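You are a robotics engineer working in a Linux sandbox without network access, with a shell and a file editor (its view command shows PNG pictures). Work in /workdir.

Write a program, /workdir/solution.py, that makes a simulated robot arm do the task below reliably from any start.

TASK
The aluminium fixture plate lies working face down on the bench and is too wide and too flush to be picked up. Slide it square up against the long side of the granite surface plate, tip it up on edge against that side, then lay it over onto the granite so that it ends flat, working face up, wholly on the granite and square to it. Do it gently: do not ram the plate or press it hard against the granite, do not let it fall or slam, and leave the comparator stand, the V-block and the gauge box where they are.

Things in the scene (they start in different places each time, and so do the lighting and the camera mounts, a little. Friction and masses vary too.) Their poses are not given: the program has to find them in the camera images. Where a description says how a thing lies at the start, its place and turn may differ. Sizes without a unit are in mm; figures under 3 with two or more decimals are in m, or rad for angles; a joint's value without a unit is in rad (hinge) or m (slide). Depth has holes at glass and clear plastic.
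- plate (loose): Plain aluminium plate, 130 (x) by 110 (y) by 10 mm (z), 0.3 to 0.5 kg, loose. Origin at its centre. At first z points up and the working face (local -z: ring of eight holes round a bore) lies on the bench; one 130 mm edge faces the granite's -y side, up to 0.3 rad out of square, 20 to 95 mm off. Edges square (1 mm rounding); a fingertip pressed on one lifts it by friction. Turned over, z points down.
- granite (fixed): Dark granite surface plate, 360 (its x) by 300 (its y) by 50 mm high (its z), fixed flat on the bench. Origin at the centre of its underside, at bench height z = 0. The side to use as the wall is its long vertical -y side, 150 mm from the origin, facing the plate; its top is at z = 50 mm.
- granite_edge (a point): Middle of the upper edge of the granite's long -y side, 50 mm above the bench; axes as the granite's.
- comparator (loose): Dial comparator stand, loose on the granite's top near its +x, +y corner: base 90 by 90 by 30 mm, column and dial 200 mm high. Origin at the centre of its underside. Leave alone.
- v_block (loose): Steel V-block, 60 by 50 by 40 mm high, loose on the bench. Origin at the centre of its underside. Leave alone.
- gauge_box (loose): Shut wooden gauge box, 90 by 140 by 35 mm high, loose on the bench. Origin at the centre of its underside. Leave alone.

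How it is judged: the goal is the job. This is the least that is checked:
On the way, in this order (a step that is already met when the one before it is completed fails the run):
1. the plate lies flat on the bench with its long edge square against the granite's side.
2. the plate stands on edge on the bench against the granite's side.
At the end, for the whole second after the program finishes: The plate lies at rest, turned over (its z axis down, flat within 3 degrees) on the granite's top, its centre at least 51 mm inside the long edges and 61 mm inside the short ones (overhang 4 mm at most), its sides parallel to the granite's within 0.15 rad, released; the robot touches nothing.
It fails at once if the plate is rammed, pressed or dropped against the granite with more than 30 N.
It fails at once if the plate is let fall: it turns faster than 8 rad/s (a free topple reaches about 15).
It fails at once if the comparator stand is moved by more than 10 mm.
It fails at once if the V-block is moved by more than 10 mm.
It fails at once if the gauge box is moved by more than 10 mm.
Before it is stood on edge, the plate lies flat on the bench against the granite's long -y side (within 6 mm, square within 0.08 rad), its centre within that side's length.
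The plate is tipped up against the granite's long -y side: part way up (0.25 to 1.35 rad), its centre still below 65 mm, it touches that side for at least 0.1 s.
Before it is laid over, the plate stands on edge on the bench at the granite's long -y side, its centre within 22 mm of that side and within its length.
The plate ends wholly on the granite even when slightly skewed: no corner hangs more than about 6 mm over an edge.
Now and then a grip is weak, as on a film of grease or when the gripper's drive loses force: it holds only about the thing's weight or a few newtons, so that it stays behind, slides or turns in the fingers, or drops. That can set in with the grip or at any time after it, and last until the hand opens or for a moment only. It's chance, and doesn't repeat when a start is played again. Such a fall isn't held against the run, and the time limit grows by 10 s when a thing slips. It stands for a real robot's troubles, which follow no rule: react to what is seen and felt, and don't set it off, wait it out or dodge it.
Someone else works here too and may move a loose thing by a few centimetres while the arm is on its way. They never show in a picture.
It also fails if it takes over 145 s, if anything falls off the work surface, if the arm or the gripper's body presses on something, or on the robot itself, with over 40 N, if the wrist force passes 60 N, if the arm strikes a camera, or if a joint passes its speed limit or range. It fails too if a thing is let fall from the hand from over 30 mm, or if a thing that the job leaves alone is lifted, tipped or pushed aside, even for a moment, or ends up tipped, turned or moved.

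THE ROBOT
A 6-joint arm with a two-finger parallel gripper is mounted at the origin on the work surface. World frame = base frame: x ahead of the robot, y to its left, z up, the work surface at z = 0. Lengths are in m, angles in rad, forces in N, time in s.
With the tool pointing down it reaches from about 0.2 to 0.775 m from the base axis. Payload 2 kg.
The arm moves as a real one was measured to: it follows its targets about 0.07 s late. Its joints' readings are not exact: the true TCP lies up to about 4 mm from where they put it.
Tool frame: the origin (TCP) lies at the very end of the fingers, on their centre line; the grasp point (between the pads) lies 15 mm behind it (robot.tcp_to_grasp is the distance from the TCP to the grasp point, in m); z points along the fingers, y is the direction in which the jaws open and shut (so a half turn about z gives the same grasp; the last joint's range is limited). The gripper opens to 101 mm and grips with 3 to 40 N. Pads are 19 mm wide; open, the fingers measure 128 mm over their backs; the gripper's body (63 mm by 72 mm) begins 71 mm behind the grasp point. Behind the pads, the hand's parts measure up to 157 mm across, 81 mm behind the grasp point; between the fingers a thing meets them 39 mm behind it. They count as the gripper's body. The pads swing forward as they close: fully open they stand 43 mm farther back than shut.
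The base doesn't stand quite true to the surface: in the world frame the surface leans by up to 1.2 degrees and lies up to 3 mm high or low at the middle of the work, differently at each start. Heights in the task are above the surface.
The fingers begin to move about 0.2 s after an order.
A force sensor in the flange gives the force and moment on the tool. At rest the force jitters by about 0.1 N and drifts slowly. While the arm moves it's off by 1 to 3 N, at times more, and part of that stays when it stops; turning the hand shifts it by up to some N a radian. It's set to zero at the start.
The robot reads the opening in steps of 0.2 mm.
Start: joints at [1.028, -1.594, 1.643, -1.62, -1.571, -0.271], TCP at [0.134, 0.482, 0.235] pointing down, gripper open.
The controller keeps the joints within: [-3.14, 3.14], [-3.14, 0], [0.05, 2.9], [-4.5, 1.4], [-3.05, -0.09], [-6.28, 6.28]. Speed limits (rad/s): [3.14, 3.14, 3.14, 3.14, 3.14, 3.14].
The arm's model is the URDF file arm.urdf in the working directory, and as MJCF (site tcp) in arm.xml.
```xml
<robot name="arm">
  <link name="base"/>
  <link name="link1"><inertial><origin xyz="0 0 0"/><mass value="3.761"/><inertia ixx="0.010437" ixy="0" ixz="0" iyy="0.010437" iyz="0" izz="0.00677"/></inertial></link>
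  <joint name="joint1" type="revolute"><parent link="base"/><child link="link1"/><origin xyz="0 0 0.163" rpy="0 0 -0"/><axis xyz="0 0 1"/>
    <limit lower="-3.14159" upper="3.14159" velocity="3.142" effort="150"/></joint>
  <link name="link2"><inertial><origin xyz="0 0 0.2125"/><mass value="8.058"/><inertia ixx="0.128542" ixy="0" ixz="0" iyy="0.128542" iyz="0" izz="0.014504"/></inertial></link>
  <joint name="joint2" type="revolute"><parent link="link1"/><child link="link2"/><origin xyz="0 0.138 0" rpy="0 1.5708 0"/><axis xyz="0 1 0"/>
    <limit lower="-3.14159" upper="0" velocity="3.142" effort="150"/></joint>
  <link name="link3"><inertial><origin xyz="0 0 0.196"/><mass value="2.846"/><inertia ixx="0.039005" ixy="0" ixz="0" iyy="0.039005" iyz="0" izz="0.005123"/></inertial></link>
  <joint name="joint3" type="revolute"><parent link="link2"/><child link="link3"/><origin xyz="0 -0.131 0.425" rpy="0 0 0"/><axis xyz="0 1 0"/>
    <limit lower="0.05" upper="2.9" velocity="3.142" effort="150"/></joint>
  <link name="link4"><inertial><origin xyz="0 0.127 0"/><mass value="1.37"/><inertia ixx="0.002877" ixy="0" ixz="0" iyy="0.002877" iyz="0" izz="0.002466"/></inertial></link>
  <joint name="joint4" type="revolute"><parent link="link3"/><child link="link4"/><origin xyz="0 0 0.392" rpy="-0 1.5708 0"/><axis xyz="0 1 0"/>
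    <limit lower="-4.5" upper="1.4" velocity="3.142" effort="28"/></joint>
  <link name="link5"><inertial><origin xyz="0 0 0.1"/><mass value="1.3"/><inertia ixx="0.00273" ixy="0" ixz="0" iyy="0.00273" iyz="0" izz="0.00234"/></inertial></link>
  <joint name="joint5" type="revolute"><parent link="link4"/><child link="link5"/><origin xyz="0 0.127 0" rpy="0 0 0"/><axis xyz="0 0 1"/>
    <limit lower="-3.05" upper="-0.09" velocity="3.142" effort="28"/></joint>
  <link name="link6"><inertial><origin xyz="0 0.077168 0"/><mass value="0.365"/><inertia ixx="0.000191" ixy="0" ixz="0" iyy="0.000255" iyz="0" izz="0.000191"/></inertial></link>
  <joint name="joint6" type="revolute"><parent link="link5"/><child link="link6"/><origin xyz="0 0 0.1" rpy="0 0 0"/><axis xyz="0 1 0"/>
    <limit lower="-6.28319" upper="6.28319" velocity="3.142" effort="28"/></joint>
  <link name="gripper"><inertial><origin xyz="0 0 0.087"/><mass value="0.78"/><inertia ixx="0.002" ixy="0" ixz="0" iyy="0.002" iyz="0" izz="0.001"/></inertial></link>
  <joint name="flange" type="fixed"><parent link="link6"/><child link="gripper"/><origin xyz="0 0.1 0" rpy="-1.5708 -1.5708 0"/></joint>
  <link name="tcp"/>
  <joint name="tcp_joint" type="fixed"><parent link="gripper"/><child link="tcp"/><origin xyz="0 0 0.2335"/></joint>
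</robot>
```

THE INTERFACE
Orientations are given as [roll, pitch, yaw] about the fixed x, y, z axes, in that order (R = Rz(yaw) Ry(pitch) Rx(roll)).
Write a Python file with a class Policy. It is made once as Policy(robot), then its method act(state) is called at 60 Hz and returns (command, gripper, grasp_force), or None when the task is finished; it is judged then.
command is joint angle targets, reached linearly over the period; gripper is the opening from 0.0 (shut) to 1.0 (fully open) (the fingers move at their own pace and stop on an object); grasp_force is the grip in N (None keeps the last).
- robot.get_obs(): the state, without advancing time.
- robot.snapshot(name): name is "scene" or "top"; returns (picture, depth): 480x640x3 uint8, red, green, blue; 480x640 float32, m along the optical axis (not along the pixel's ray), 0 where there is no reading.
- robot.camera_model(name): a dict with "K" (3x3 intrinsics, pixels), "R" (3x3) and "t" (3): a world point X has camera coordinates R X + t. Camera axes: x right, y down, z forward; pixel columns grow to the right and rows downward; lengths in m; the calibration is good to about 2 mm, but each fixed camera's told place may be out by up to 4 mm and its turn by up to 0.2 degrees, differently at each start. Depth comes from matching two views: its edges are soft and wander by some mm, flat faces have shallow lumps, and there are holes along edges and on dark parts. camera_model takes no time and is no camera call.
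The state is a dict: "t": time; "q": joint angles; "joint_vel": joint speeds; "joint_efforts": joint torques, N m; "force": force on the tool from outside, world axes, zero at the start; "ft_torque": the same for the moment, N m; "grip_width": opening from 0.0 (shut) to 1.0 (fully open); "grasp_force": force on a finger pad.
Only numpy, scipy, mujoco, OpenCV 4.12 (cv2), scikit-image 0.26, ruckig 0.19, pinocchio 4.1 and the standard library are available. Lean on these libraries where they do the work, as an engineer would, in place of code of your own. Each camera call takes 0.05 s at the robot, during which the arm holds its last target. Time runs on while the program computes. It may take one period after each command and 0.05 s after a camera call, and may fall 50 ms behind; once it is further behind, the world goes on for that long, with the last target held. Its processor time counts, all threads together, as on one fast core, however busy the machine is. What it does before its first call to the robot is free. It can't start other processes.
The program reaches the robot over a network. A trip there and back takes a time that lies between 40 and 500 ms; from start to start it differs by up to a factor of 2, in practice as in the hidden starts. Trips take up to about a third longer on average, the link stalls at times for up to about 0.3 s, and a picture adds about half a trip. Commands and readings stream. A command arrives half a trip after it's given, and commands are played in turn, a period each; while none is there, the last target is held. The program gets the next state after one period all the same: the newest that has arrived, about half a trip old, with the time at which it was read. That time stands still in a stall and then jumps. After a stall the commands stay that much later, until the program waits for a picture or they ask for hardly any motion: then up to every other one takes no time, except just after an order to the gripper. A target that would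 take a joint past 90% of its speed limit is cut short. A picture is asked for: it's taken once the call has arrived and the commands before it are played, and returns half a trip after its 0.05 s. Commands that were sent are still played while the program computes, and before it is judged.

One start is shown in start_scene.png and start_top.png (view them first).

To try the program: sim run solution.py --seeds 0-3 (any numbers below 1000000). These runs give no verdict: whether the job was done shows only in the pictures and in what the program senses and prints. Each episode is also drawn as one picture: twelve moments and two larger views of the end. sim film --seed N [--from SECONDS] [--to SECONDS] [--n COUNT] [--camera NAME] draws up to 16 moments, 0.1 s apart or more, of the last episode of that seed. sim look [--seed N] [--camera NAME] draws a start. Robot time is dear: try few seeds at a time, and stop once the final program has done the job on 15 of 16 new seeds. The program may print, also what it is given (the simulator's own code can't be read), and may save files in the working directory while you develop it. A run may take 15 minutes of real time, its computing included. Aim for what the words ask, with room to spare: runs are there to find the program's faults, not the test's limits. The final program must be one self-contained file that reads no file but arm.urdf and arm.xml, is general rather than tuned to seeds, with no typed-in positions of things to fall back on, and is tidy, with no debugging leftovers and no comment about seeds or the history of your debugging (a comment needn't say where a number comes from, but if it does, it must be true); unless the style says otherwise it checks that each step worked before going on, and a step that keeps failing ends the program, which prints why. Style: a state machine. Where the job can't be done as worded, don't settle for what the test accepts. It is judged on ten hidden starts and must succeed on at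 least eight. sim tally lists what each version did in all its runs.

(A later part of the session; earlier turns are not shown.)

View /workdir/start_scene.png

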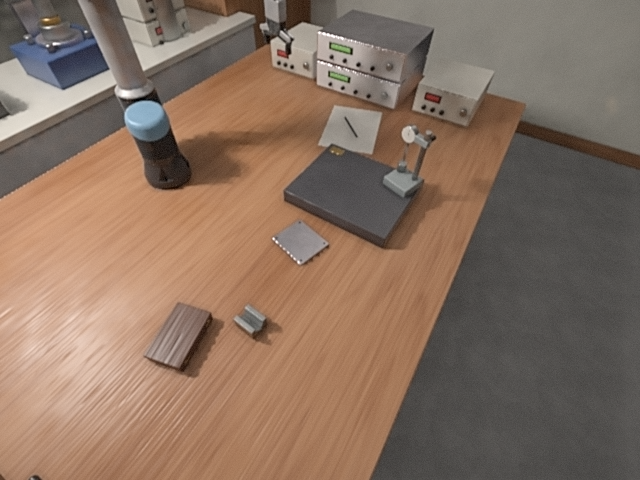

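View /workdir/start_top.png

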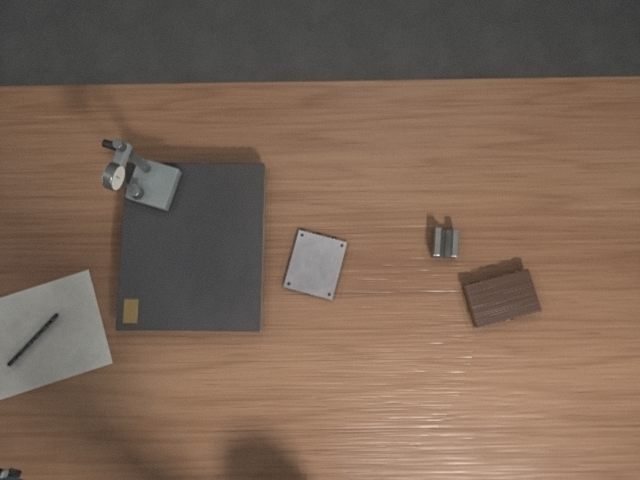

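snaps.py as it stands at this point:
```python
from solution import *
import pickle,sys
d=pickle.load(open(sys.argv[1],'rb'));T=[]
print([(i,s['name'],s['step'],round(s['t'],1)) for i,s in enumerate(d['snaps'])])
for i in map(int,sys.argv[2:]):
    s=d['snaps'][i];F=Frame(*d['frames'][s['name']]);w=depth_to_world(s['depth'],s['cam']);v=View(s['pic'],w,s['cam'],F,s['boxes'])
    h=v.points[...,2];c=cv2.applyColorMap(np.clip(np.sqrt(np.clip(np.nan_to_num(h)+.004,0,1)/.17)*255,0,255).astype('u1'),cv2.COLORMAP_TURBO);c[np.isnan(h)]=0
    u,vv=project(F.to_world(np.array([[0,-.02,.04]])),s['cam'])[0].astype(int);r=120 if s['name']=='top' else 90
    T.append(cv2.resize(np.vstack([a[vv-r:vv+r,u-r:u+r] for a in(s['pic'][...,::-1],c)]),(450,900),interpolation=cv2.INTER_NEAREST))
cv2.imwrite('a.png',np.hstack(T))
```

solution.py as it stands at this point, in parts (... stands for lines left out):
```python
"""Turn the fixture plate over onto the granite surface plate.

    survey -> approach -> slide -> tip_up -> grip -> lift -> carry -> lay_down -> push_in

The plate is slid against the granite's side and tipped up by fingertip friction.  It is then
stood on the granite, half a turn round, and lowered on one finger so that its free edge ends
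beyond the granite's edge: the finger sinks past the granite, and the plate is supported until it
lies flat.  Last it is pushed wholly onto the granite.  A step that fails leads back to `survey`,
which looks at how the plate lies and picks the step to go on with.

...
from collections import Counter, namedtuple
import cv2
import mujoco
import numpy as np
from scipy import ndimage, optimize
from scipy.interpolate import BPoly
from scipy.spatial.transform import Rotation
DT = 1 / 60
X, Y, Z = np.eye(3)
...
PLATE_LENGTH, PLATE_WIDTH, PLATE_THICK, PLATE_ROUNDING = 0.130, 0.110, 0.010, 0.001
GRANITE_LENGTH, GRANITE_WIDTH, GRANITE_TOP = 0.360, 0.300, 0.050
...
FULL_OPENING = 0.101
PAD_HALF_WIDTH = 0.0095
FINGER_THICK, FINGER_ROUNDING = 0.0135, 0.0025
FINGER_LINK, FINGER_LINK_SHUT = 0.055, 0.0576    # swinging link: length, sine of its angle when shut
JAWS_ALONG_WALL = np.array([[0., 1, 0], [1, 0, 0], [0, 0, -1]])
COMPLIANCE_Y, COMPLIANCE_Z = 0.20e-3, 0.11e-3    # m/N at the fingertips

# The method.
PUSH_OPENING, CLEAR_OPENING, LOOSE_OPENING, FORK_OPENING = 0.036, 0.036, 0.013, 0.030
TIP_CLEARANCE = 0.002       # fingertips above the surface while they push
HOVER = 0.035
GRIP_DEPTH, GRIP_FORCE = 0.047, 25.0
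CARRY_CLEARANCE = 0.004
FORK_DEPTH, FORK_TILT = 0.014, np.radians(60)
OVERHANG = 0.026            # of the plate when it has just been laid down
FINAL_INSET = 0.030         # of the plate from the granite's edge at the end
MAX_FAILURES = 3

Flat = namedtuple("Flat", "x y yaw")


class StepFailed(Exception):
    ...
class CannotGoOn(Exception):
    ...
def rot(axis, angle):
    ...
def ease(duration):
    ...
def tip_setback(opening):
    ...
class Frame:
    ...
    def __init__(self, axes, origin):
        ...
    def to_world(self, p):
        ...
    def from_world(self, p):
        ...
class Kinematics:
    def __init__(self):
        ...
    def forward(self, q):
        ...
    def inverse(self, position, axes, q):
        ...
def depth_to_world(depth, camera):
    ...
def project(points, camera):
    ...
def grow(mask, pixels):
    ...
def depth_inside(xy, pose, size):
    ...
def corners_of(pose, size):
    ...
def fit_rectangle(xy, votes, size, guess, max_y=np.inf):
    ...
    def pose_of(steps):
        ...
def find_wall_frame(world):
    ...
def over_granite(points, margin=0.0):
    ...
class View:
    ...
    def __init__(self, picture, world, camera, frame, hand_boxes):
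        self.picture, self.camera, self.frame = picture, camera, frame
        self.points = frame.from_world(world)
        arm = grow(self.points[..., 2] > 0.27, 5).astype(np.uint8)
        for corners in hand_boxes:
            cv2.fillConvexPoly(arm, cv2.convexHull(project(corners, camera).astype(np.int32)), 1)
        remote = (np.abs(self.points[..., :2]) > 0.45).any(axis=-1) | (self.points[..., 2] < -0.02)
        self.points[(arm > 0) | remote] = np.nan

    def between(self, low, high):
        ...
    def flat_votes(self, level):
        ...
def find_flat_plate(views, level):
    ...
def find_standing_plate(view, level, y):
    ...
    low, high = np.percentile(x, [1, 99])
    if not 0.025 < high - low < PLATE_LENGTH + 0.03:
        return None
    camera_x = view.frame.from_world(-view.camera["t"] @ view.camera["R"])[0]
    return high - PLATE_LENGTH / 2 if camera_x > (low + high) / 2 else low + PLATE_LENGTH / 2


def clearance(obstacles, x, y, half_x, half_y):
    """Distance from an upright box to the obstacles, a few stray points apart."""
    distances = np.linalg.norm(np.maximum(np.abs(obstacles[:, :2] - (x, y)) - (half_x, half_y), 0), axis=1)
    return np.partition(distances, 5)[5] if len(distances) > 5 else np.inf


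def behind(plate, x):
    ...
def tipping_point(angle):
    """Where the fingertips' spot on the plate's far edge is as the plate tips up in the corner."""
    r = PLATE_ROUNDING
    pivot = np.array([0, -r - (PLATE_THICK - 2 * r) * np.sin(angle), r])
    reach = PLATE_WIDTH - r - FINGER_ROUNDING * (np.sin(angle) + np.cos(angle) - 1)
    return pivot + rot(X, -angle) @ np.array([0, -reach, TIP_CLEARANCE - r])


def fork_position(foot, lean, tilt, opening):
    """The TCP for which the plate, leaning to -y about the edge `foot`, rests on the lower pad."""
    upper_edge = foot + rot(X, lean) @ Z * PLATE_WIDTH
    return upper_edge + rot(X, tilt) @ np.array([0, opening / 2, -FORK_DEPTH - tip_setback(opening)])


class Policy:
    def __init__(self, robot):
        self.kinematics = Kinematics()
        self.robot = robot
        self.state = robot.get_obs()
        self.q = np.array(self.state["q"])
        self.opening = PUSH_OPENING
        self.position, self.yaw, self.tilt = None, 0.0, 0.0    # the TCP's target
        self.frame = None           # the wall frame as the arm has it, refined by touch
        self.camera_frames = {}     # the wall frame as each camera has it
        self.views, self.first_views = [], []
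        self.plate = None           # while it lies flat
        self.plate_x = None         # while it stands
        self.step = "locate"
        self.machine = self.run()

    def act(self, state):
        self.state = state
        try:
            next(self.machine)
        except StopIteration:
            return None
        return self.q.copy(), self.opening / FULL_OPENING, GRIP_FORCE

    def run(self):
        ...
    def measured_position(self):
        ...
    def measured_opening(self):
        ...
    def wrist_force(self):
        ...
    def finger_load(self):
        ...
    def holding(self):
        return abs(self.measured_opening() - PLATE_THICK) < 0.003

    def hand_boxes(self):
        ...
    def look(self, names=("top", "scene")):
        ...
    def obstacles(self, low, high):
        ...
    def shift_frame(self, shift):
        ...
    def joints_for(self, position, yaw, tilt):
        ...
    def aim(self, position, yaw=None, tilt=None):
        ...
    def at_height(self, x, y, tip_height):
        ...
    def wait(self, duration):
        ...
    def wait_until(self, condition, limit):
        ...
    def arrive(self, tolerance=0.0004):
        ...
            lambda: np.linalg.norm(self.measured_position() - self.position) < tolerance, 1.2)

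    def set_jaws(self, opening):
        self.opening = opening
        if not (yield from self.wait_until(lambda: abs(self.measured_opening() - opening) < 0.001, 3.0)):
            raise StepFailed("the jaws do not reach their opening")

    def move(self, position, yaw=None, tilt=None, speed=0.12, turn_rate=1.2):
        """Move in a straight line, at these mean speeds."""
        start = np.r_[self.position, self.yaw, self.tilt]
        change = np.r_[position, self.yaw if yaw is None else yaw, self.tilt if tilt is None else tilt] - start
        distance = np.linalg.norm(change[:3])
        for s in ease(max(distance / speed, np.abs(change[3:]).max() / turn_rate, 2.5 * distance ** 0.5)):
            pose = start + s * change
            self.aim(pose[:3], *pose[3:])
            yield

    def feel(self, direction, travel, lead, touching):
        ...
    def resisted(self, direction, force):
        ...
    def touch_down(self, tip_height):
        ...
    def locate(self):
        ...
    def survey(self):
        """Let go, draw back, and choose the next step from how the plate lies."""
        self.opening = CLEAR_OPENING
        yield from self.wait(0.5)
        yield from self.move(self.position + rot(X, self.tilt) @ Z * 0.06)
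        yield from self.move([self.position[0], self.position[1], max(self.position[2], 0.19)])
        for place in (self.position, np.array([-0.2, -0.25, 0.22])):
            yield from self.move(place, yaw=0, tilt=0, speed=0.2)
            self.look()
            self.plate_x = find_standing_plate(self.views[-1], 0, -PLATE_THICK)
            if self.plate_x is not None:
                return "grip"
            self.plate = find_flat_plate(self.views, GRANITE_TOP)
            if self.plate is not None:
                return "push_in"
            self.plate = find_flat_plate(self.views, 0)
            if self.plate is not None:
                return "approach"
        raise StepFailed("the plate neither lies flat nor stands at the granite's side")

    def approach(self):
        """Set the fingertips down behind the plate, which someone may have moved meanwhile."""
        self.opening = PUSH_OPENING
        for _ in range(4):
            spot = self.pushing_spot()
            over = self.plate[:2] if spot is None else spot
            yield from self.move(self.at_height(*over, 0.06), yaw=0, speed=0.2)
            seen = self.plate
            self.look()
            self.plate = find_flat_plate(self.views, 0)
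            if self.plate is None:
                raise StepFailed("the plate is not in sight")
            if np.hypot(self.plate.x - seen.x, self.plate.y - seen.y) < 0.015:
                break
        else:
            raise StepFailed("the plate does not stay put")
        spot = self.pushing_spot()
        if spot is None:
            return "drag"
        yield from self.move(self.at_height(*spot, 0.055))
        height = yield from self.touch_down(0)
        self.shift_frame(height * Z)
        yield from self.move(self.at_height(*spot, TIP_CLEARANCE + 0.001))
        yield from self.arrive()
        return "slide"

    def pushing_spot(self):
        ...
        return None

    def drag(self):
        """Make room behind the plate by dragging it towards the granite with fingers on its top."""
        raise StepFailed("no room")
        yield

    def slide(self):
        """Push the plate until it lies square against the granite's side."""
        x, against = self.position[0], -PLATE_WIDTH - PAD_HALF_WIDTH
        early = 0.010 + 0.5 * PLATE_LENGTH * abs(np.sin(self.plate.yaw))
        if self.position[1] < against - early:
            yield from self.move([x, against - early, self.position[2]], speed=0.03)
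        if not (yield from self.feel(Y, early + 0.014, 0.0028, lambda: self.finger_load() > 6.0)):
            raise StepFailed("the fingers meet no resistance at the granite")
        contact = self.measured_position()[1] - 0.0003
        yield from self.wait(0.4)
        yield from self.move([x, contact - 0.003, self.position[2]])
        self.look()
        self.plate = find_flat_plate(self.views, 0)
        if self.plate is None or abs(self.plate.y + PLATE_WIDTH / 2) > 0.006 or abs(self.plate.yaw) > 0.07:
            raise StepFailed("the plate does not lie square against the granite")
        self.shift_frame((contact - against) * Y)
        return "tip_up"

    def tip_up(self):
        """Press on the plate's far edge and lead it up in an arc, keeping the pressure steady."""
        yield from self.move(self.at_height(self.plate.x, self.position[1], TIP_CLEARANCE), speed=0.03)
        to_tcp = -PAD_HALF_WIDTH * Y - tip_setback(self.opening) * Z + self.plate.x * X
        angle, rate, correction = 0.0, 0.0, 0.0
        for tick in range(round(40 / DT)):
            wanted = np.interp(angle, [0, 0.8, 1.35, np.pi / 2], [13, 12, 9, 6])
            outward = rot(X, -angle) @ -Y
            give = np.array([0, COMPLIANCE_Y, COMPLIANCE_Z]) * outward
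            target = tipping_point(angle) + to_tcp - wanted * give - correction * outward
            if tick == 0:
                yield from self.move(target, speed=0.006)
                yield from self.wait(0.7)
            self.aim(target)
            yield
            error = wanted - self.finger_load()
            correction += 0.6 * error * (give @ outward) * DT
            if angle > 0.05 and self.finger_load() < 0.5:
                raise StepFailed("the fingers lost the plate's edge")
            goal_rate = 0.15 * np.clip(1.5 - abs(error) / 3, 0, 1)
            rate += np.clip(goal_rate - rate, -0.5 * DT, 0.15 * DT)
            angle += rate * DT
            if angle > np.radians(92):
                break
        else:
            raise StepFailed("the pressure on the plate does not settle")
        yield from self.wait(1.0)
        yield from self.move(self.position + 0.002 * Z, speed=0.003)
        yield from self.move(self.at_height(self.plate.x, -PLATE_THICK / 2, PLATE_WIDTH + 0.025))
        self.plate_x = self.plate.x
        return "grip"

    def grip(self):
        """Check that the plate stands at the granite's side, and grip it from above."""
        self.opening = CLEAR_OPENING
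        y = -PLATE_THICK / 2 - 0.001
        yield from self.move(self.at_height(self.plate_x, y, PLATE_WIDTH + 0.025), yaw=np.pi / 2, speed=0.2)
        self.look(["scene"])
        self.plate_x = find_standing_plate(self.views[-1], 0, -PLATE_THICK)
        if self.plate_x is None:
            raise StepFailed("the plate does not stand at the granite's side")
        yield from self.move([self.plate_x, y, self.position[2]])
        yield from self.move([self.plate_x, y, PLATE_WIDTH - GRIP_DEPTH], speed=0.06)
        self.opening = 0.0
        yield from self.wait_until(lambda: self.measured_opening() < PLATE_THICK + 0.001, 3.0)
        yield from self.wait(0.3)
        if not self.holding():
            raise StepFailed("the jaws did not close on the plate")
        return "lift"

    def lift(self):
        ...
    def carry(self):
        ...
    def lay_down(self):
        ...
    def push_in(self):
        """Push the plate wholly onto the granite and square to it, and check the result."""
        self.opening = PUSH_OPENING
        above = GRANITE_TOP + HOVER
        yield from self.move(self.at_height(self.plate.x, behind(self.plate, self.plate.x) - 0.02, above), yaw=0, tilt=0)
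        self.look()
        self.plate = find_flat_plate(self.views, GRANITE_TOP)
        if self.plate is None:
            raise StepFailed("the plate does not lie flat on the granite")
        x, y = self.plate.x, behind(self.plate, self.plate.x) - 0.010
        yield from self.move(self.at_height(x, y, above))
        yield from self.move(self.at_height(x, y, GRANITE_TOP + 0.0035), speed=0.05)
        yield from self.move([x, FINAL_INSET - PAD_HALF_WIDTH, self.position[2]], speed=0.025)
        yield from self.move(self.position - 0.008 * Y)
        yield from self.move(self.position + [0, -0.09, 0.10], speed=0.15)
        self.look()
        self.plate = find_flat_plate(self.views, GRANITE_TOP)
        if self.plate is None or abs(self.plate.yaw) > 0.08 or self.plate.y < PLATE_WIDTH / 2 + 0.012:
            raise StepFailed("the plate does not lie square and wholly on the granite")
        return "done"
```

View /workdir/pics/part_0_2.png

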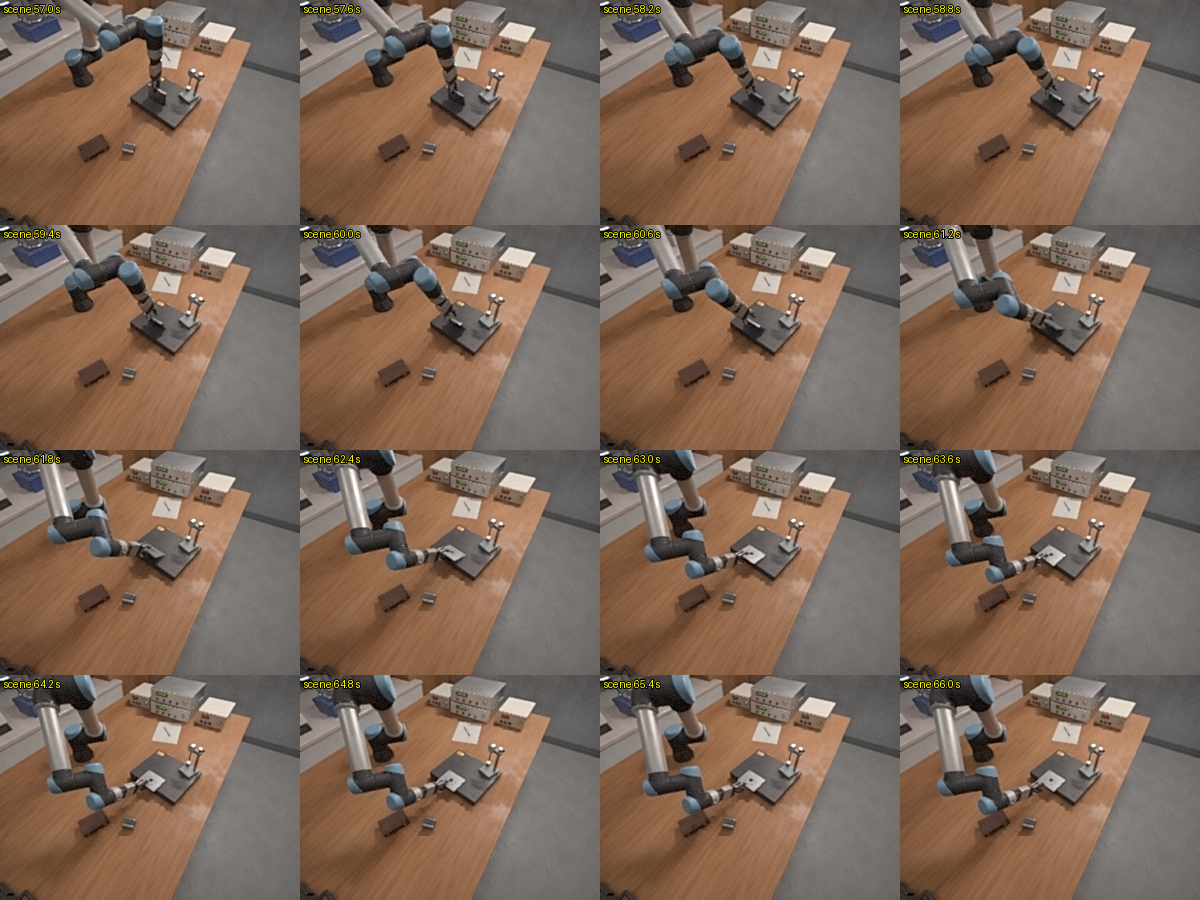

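```bash
cd /workdir; python - <<'E'
s=open('solution.py').read()
def rep(a,b):
    global s
    assert s.count(a)==1,a
    s=s.replace(a,b)
def block(a,b,new):
    global s
    i=s.index(a);j=s.index(b) if b else len(s);s=s[:i]+new+s[j:]
rep("0.036, 0.036, 0.013, 0.030","0.036, 0.036, 0.013, 0.032")
rep("GRIP_DEPTH, GRIP_FORCE = 0.047, 25.0","GRIP_DEPTH, GRIP_FORCE, LIGHT_GRIP_FORCE = 0.047, 25.0, 8.0")
rep("0.014, np.radians(60)","0.017, np.radians(60)")
rep("OVERHANG = 0.026            # of the plate when it has just been laid down\n","OVERHANG = 0.028            # of the plate when it has just been laid down\nFOOT_Y = PLATE_WIDTH - OVERHANG     # the edge about which it is laid down\n")
rep("HOVER = 0.035\n","UPRIGHT = np.radians(91.5)  # of the fingertips' arc; past 90 degrees because they roll on the edge\n")
rep("self.opening = PUSH_OPENING\n        self.position","self.opening, self.grip_force = PUSH_OPENING, GRIP_FORCE\n        self.position")
rep("FULL_OPENING, GRIP_FORCE\n","FULL_OPENING, self.grip_force\n")
rep('''        self.step = "locate"
        self.machine''','''        self.turned = False         # whether it has been stood on the granite and turned round
        self.step = "locate"
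        self.machine''')
rep('''def clearance(''','''def shows_bore(view, plate):
    """Whether the plate on the granite shows the dark bore in the middle of its working face."""
    turns = np.linspace(0, 2 * np.pi, 16, endpoint=False)
    shades = []
    for radius in (0.004, 0.022):
        ring = radius * np.c_[np.cos(turns), np.sin(turns), 0 * turns] + (plate.x, plate.y, GRANITE_TOP + PLATE_THICK)
        cols, rows = project(view.frame.to_world(ring), view.camera).round().astype(int).T
        if view.hidden[rows, cols].any():
            return False
        shades.append(np.median(view.picture[rows, cols]))
    return shades[0] < 0.8 * shades[1]


def clearance(''')
rep("        self.points[(arm > 0) | remote] = np.nan","        self.hidden = arm > 0\n        self.points[self.hidden | remote] = np.nan")
rep('''        return abs(self.measured_opening() - PLATE_THICK) < 0.003
''','''        """Whether the jaws are shut on the plate with their proper force."""
        return (abs(self.measured_opening() - PLATE_THICK) < 0.002
                and self.state["grasp_force"] > GRIP_FORCE / 2)
''')
rep('''turn_rate=1.2):
        """Move in a straight line, at these mean speeds."""''','''turn_rate=1.2, as_long_as=lambda: True):
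        """Move in a straight line at these mean speeds, and say whether the move was completed."""''')
rep('''            pose = start + s * change
            self.aim(pose[:3], *pose[3:])
            yield
''','''            if not as_long_as():
                return False
            pose = start + s * change
            self.aim(pose[:3], *pose[3:])
            yield
        return True
''')
rep('''    def move(self''','''    def shut_jaws(self):
        self.opening, self.grip_force = 0.0, GRIP_FORCE
        yield from self.wait_until(self.holding, 2.5)
        yield from self.wait(0.2)

    def move(self''')
rep('''            self.plate = find_flat_plate(self.views, GRANITE_TOP)
            if self.plate is not None:
                return "push_in"
''','''            self.plate_x = find_standing_plate(self.views[-1], GRANITE_TOP, FOOT_Y)
            if self.plate_x is not None and self.turned:
                return "lay_down"
            self.plate = find_flat_plate(self.views, GRANITE_TOP)
            if self.plate is not None:
                return "push_in"
''')
rep("the plate neither lies flat nor stands at the granite's side","the plate neither lies flat nor stands where it can be taken")
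block("        raise StepFailed(\"no room\")","    def slide(",'''        gap = -corners_of(self.plate, (PLATE_LENGTH, PLATE_WIDTH))[:, 1].max()
        if gap < 0.015:
            raise CannotGoOn("there is no room for the fingers behind the plate")
        x, y = self.plate[:2]
        yield from self.move(self.at_height(x, y, 0.055))
        height = yield from self.touch_down(PLATE_THICK)
        yield from self.move(self.at_height(x, y, height - 0.0005))
        yield from self.move(self.position + min(gap - 0.008, 0.04) * Y, speed=0.015)
        yield from self.move(self.position + 0.05 * Z)
        yield from self.move(self.position - 0.07 * Y)
        self.look()
        self.plate = find_flat_plate(self.views, 0)
        if self.plate is None or self.plate.y < y + 0.003:
            raise StepFailed("the plate did not come along")
        return "approach"

''')
block("    def tip_up(","    def grip(",'''    def tip_up(self):
        """Press on the plate's far edge and lead it up in an arc, keeping the pressure steady."""
        yield from self.move(self.at_height(self.plate.x, self.position[1], TIP_CLEARANCE), speed=0.03)
        to_tcp = self.plate.x * X - PAD_HALF_WIDTH * Y - tip_setback(self.opening) * Z
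        yield from self.move(pressing_point(0, 0) + to_tcp, speed=0.006)
        if not (yield from self.wait_until(lambda: self.finger_load() > pressure(0) / 2, 1.5)):
            raise StepFailed("the fingers do not find the plate's edge")
        yield from self.wait(0.3)

        angle, rate, extra, trail = 0.0, 0.0, 0.0, []
        while angle < UPRIGHT:
            load = self.finger_load()
            if load < 0.5:
                raise StepFailed("the fingers lost the plate's edge")
            if abs(extra) > 30 or len(trail) * DT > 25:
                for position in trail[::-2]:
                    self.aim(position)
                    yield
                yield from self.move(self.position - 0.008 * Y)
                raise StepFailed("the pressure on the plate does not settle")
            error = pressure(angle) - load
            extra += 0.6 * error * DT
            goal_rate = min(0.15 * np.clip(1.5 - abs(error) / 3, 0, 1), 0.04 + 1.2 * (UPRIGHT - angle))
            rate += np.clip(goal_rate - rate, -0.5 * DT, 0.15 * DT)
            angle += rate * DT
            self.aim(pressing_point(angle, extra) + to_tcp)
            trail.append(self.position)
            yield
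        yield from self.wait(0.5)
        yield from self.move(self.position + 0.002 * Z, speed=0.003)
        yield from self.move(self.at_height(self.plate.x, -PLATE_THICK / 2, PLATE_WIDTH + 0.025))
        self.plate_x = self.plate.x
        return "grip"

''')
rep('''def fork_position(''','''def pressure(angle):
    """The force with which to press the plate's edge; the steeper it stands the less is needed."""
    return np.interp(angle, [0, 0.8, 1.35, np.pi / 2], [13, 12, 9, 7])


def pressing_point(angle, extra):
    """The target that makes the yielding arm press the edge with `pressure`, and `extra` more."""
    inward = rot(X, -angle) @ Y
    return tipping_point(angle) + (pressure(angle) + extra) * inward * (0, COMPLIANCE_Y, COMPLIANCE_Z)


def fork_position(''')
block("        self.opening = 0.0\n        yield from self.wait_until(lambda: self.measured_opening() < PLATE",None,'''        yield from self.shut_jaws()
        if not self.holding():
            raise StepFailed("the jaws have no proper hold on the plate")
        self.turned = False
        return "lift"

    def lift(self):
        """Raise the plate's foot just above the granite and feel it over the edge."""
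        gripped = self.position
        raised = gripped + [0, -0.001, GRANITE_TOP + CARRY_CLEARANCE]
        if (yield from self.move(raised, speed=0.04, as_long_as=self.holding)):
            yield from self.arrive()
            blocked = self.resisted(Y, 4.0)
            if not (yield from self.feel(Y, 0.010, 0.0025, lambda: blocked() or not self.holding())):
                return "carry"
            yield from self.move(raised, speed=0.02)
            yield from self.arrive()
        if self.measured_opening() > PLATE_THICK / 2:
            # Held lightly, a plate that has slid down slides back up when it meets the bench.
            self.grip_force = LIGHT_GRIP_FORCE
            yield from self.wait(0.3)
            yield from self.move(gripped, speed=0.02, as_long_as=lambda: self.measured_opening() > PLATE_THICK / 2)
        raise StepFailed("the plate slipped in the fingers")

    def carry(self):
        """Stand the plate on the granite, half a turn round, with its working face to +y."""
        y = FOOT_Y + PLATE_THICK / 2
        stand = self.obstacles(GRANITE_TOP + 0.02, 0.26)
        stand = stand[over_granite(stand, 0.03) & (stand[:, 1] > y)]
        places = sorted(np.arange(-0.09, 0.091, 0.005), key=lambda x: abs(x - self.plate_x))
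        free = [x for x in places if clearance(stand, x, y, 0, 0) > PLATE_LENGTH / 2 + 0.035]
        if not free:
            raise CannotGoOn("there is no room for the plate on the granite")
        self.plate_x = free[0]

        standing = GRANITE_TOP + PLATE_WIDTH - GRIP_DEPTH
        for height, yaw in ((CARRY_CLEARANCE, self.yaw), (CARRY_CLEARANCE / 2, -np.pi / 2)):
            for _ in range(MAX_FAILURES):
                if (yield from self.move([self.plate_x, y, standing + height], yaw=yaw, speed=0.05,
                                         turn_rate=1.0, as_long_as=self.holding)):
                    break
                yield from self.grip_afresh(standing)
            else:
                raise StepFailed("the plate keeps slipping")
        yield from self.arrive(0.0006)
        yield from self.wait(0.5)
        yield from self.feel(-Z, 0.004, 0.0008, self.resisted(-Z, 3.0))
        yield from self.shut_jaws()
        self.turned = True
        yield from self.set_jaws(CLEAR_OPENING)
        return "lay_down"

    def grip_afresh(self, standing):
        """After the grip has weakened over the granite: stand the plate down and take it again."""
        print(f"{self.state['t']:.1f} s: the grip has weakened, gripping afresh")
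        yield from self.wait(0.8)
        if self.measured_opening() < PLATE_THICK / 2:
            raise StepFailed("the plate slipped out of the fingers")
        yield from self.move([*self.position[:2], standing + 0.0005], speed=0.01)
        yield from self.set_jaws(self.measured_opening() + 0.012)
        yield from self.shut_jaws()
        yield from self.move(self.position + CARRY_CLEARANCE / 2 * Z)

    def lay_down(self):
        """Lean the plate onto the lower of two slack fingers and lower it flat."""
        foot = np.array([self.plate_x, FOOT_Y, GRANITE_TOP])
        play = (LOOSE_OPENING - PLATE_THICK) / 2 * Y
        start = fork_position(foot, 0, 0, LOOSE_OPENING) - play
        yield from self.move([*start[:2], self.position[2]], yaw=-np.pi / 2)
        yield from self.move(start, speed=0.05)
        self.look(["scene"])
        x = find_standing_plate(self.views[-1], GRANITE_TOP, FOOT_Y)
        if x is None:
            raise StepFailed("the plate does not stand on the granite")
        foot[0] = x
        yield from self.move([x, *start[1:]])
        yield from self.set_jaws(LOOSE_OPENING)

        leaning = np.radians(22)
        for s in ease(2.0):
            lean = s * leaning
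            self.aim(fork_position(foot, lean, lean, LOOSE_OPENING) - (1 - s) * play, tilt=lean)
            yield
        self.opening = FORK_OPENING
        yield from self.wait(0.1)
        yield from self.move(fork_position(foot, leaning, leaning, FORK_OPENING), speed=0.02)
        for s in ease(5.5):
            lean = leaning + s * (np.radians(91) - leaning)
            tilt = leaning + (FORK_TILT - leaning) * (1 - (1 - s) ** 1.8)
            self.aim(fork_position(foot, lean, tilt, FORK_OPENING), tilt=tilt)
            yield
        yield from self.arrive()
        if not (yield from self.feel(-Z, 0.005, 0.0015, lambda: self.finger_load() < 0.3)):
            raise StepFailed("the plate does not come to rest on the granite")
        yield from self.move(self.position - 0.035 * Y, speed=0.04)
        yield from self.move(self.position + 0.035 * Z)
        self.plate = Flat(x, FOOT_Y - PLATE_WIDTH / 2, 0.0)
        return "push_in"

    def push_in(self):
        """Push the plate wholly onto the granite and square to it."""
        self.opening = PUSH_OPENING
        above = GRANITE_TOP + 0.035
        y = behind(self.plate, self.plate.x) - 0.02
        yield from self.move(self.at_height(self.plate.x, y, above), yaw=0, tilt=0)
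        self.look()
        self.plate = find_flat_plate(self.views, GRANITE_TOP)
        if self.plate is None:
            raise StepFailed("the plate does not lie flat on the granite")
        x, y = self.plate.x, behind(self.plate, self.plate.x)
        goal = max(FINAL_INSET - PAD_HALF_WIDTH, y + 0.025)
        in_the_way = self.obstacles(GRANITE_TOP + 0.022, 0.26)
        in_the_way = in_the_way[in_the_way[:, 1] > self.plate.y + PLATE_WIDTH / 2]
        if clearance(in_the_way, x, goal + PAD_HALF_WIDTH, PLATE_LENGTH / 2, PLATE_WIDTH) < 0.010:
            raise CannotGoOn("the plate cannot be pushed on without touching the comparator")
        yield from self.move(self.at_height(x, y - 0.010, above))
        yield from self.move(self.at_height(x, y - 0.010, GRANITE_TOP + 0.0035), speed=0.05)
        yield from self.move([x, goal, self.position[2]], speed=0.025)
        yield from self.move(self.position - 0.008 * Y)
        yield from self.move(self.position + [0, -0.01, 0.04])
        yield from self.move([x, -0.14, 0.15], speed=0.15)
        return "inspect"

    def inspect(self):
        """Check that the plate lies face up, square, and well inside the granite's edges."""
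        self.look()
        self.plate = find_flat_plate(self.views, GRANITE_TOP)
        if self.plate is None:
            raise StepFailed("the plate does not lie flat on the granite")
        corners = corners_of(self.plate, (PLATE_LENGTH, PLATE_WIDTH))
        if abs(self.plate.yaw) > 0.08 or not over_granite(corners, -0.008).all():
            raise StepFailed("the plate does not lie square and wholly on the granite")
        if not any(shows_bore(view, self.plate) for view in self.views):
            raise CannotGoOn("the plate lies on the granite, but its working face is not to be seen")
        return "done"
''')
rep("lay_down -> push_in\n","lay_down -> push_in -> inspect\n")
rep("    survey -> approach","    locate -> approach")
open('solution.py','w').write(s)
E
cat > summ.py <<'E'
from solution import *
import pickle,sys
for fn in sys.argv[1:]:
    d=pickle.load(open(fn,'rb'));L=d['log'];S=lambda n:[x for x in L if x['step']==n]
    tu=[x for x in S('tip_up') if .008<x['p'][2]<.1 and x['load']>0];ld=[x for x in S('lay_down') if x['tilt']>.45]
    end=[x for x in S('tip_up') if x['p'][2]>.1 and x['load']>3]
    on=[x for x in ld if x['load']>.2]
    gaps=sum(x['load']<=.2 for x in ld if on and x['t']<on[-1]['t'])
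    print(fn,'touch %.0f wall %.0f tip %.1f..%.1f endFy %.1f(%.1f) grip dFy %.1f setdown %.1f land z %.1f gaps %d push_in load %.1f'%(
      max(x['load'] for x in S('approach')),max(x['load'] for x in S('slide')),min(x['load'] for x in tu),max(x['load'] for x in tu),
      np.mean([x['f'][1] for x in end[-25:-10]]),np.mean([x['f'][1] for x in S('grip')[:15]]),
      S('grip')[-1]['f'][1]-S('grip')[-50]['f'][1],max([x['f'][2] for x in S('carry')]+[-9]),on[-1]['p'][2]*1e3 if on else -1,gaps,max([x['load'] for x in S('push_in')]+[0])))
E
cat solution.py devtail.py > dev.py && sim run dev.py --seeds 10-13 | tee out.txt; python summ.py $(grep -o 'data/run_[0-9]*.pkl' out.txt)
```

```text
seed 10: stopped at 72.88 s: the program stopped with an error, or used up its computing time (72.88 s, 0.72 s of it while the program computed)
  peaks (forces smoothed over 0.04 s; joint_speed as a share of its limit): {'wrist_N': 25.5, 'joint_speed': 0.59}
  printed:
    Traceback (most recent call last):
      File "/workdir/dev.py", line 810, in act
        out=super().act(st)
      File "/workdir/dev.py", line 336, in act
        next(self.machine)
        ~~~~^^^^^^^^^^^^^^
      File "/workdir/dev.py", line 347, in run
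        self.step = yield from getattr(self, self.step)()
                               ~~~~~~~^^^^^^^^^^^^^^^^^
    TypeError: attribute name must be string, not 'NoneType'
       flat 0 [ -12.085 -142.763    0.215]
    0.0 locate
    4.2 approach
       flat 0 [ -11.514 -142.312    0.208]
       shift [0.   0.   0.87]
    12.2 slide
       flat 0 [ 1.4600e-01 -5.5543e+01 -8.0000e-03]
       shift [-0.   -1.23 -0.  ]
    20.1 tip_up
    36.2 grip
       standing 0 0.5
    40.3 lift
    44.2 carry
    52.0 lay_down
       standing 0.05 1.1
    63.7 push_in
       flat 0.05 [ 1.6390e+00  2.8859e+01 -8.0000e-03]
       flat 0.05 [6.4400e-01 8.5933e+01 1.5000e-02]
    71.5 inspect
seed 11: stopped at 79.24 s: the program stopped with an error, or used up its computing time (79.24 s, 0.74 s of it while the program computed)
  peaks (forces smoothed over 0.04 s; joint_speed as a share of its limit): {'wrist_N': 26.54, 'joint_speed': 0.59}
  printed:
    Traceback (most recent call last):
      File "/workdir/dev.py", line 810, in act
        out=super().act(st)
      File "/workdir/dev.py", line 336, in act
        next(self.machine)
        ~~~~^^^^^^^^^^^^^^
      File "/workdir/dev.py", line 347, in run
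        self.step = yield from getattr(self, self.step)()
                               ~~~~~~~^^^^^^^^^^^^^^^^^
    TypeError: attribute name must be string, not 'NoneType'
       flat 0 [-37.482 -99.569  -0.229]
    0.0 locate
    4.5 approach
       flat 0 [-37.503 -99.556  -0.228]
       shift [0.   0.   0.62]
    13.9 slide
       flat 0 [-5.0286e+01 -5.5283e+01  4.0000e-03]
       shift [0.   0.73 0.  ]
    22.6 tip_up
    39.3 grip
       standing 0 -48.1
    43.9 lift
    49.1 carry
    56.5 lay_down
       standing 0.05 -55.1
    68.9 push_in
       flat 0.05 [-5.9267e+01  2.9532e+01 -1.9000e-02]
       flat 0.05 [-5.8309e+01  8.5488e+01  1.6000e-02]
    77.3 inspect
seed 12: stopped at 78.10 s: the program stopped with an error, or used up its computing time (78.1 s, 0.72 s of it while the program computed)
  peaks (forces smoothed over 0.04 s; joint_speed as a share of its limit): {'wrist_N': 20.17, 'joint_speed': 0.59}
  printed:
    Traceback (most recent call last):
      File "/workdir/dev.py", line 810, in act
        out=super().act(st)
      File "/workdir/dev.py", line 336, in act
        next(self.machine)
        ~~~~^^^^^^^^^^^^^^
      File "/workdir/dev.py", line 347, in run
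        self.step = yield from getattr(self, self.step)()
                               ~~~~~~~^^^^^^^^^^^^^^^^^
    TypeError: attribute name must be string, not 'NoneType'
       flat 0 [ -25.292 -138.761   -0.238]
    0.0 locate
    4.4 approach
       flat 0 [ -24.172 -138.259   -0.235]
       shift [0.   0.   6.27]
    11.6 slide
       flat 0 [-38.171 -55.008  -0.   ]
       shift [-0.   -2.43 -0.  ]
    20.7 tip_up
    37.5 grip
       standing 0 -37.1
    42.0 lift
    47.3 carry
    55.3 lay_down
       standing 0.05 -31.4
    67.5 push_in
       flat 0.05 [-32.22   29.266  -0.   ]
       flat 0.05 [-3.2656e+01  8.4695e+01 -1.2000e-02]
    76.0 inspect
seed 13: ran (56.44 s, 1.37 s of it while the program computed)
  peaks (forces smoothed over 0.04 s; joint_speed as a share of its limit): {'wrist_N': 22.55, 'joint_speed': 0.36}
  printed:
       flat 0 [-38.573 -97.895  -0.303]
    0.0 locate
    4.2 approach
       flat 0 [-38.858 -98.787  -0.291]
       shift [0.   0.   1.35]
    12.0 slide
       flat 0 None
    19.8 s: slide failed: the plate does not lie square against the granite
    19.8 survey
       standing 0 None
       standing 0.05 None
       flat 0.05 None
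       flat 0 [-56.712 -55.003   0.   ]
    23.3 approach
       flat 0 [-5.6381e+01 -5.5357e+01  6.0000e-03]
       shift [-0.   -0.   -0.01]
    33.6 slide
       flat 0 None
    36.8 s: slide failed: the plate does not lie square against the granite
    36.8 survey
       standing 0 None
       standing 0.05 None
       flat 0.05 None
       flat 0 [-56.271 -55.      0.   ]
    40.2 approach
       flat 0 [-5.6297e+01 -5.5580e+01  9.0000e-03]
       shift [-0.   -0.   -0.06]
    50.5 slide
       flat 0 None
    53.7 s: slide failed: the plate does not lie square against the granite
    53.7 s: giving up: slide keeps failing: the plate does not lie square against the granite
    data/run_77099.pkl origin [0.597 0.127 0.003]
seed 10 drawn, picture: /workdir/pics/film_14_10.png
seed 11 drawn, picture: /workdir/pics/film_14_11.png
seed 12 drawn, picture: /workdir/pics/film_14_12.png
seed 13 drawn, picture: /workdir/pics/film_14_13.png
4 run
Traceback (most recent call last):
  File "/workdir/summ.py", line 10, in <module>
    max(x['load'] for x in S('approach')),max(x['load'] for x in S('slide')),min(x['load'] for x in tu),max(x['load'] for x in tu),
                                                                             ~~~^^^^^^^^^^^^^^^^^^^^^^^
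ValueError: min() iterable argument is empty
```

```bash
cd /workdir; python snaps.py data/run_77099.pkl 2 3 4 5; wc -l solution.py; grep -n "def " solution.py | sed -n '50,90p'
```

View /workdir/a.png

```text
[(0, 'top', 'locate', 0.0), (1, 'scene', 'locate', 0.0), (2, 'top', 'approach', 4.5), (3, 'scene', 'approach', 4.5), (4, 'top', 'slide', 19.8), (5, 'scene', 'slide', 19.8), (6, 'top', 'survey', 23.3), (7, 'scene', 'survey', 23.3), (8, 'top', 'approach', 25.7), (9, 'scene', 'approach', 25.7), (10, 'top', 'slide', 36.8), (11, 'scene', 'slide', 36.8), (12, 'top', 'survey', 40.2), (13, 'scene', 'survey', 40.2), (14, 'top', 'approach', 42.6), (15, 'scene', 'approach', 42.6), (16, 'top', 'slide', 53.7), (17, 'scene', 'slide', 53.7)]
790 solution.py
444:    def shut_jaws(self):
449:    def move(self, position, yaw=None, tilt=None, speed=0.12, turn_rate=1.2, as_long_as=lambda: True):
462:    def feel(self, direction, travel, lead, touching):
480:    def resisted(self, direction, force):
485:    def touch_down(self, tip_height):
494:    def locate(self):
515:    def survey(self):
538:    def approach(self):
564:    def pushing_spot(self):
575:    def drag(self):
593:    def slide(self):
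611:    def tip_up(self):
645:    def grip(self):
662:    def lift(self):
680:    def carry(self):
708:    def grip_afresh(self, standing):
719:    def lay_down(self):
755:    def push_in(self):
779:    def inspect(self):
```

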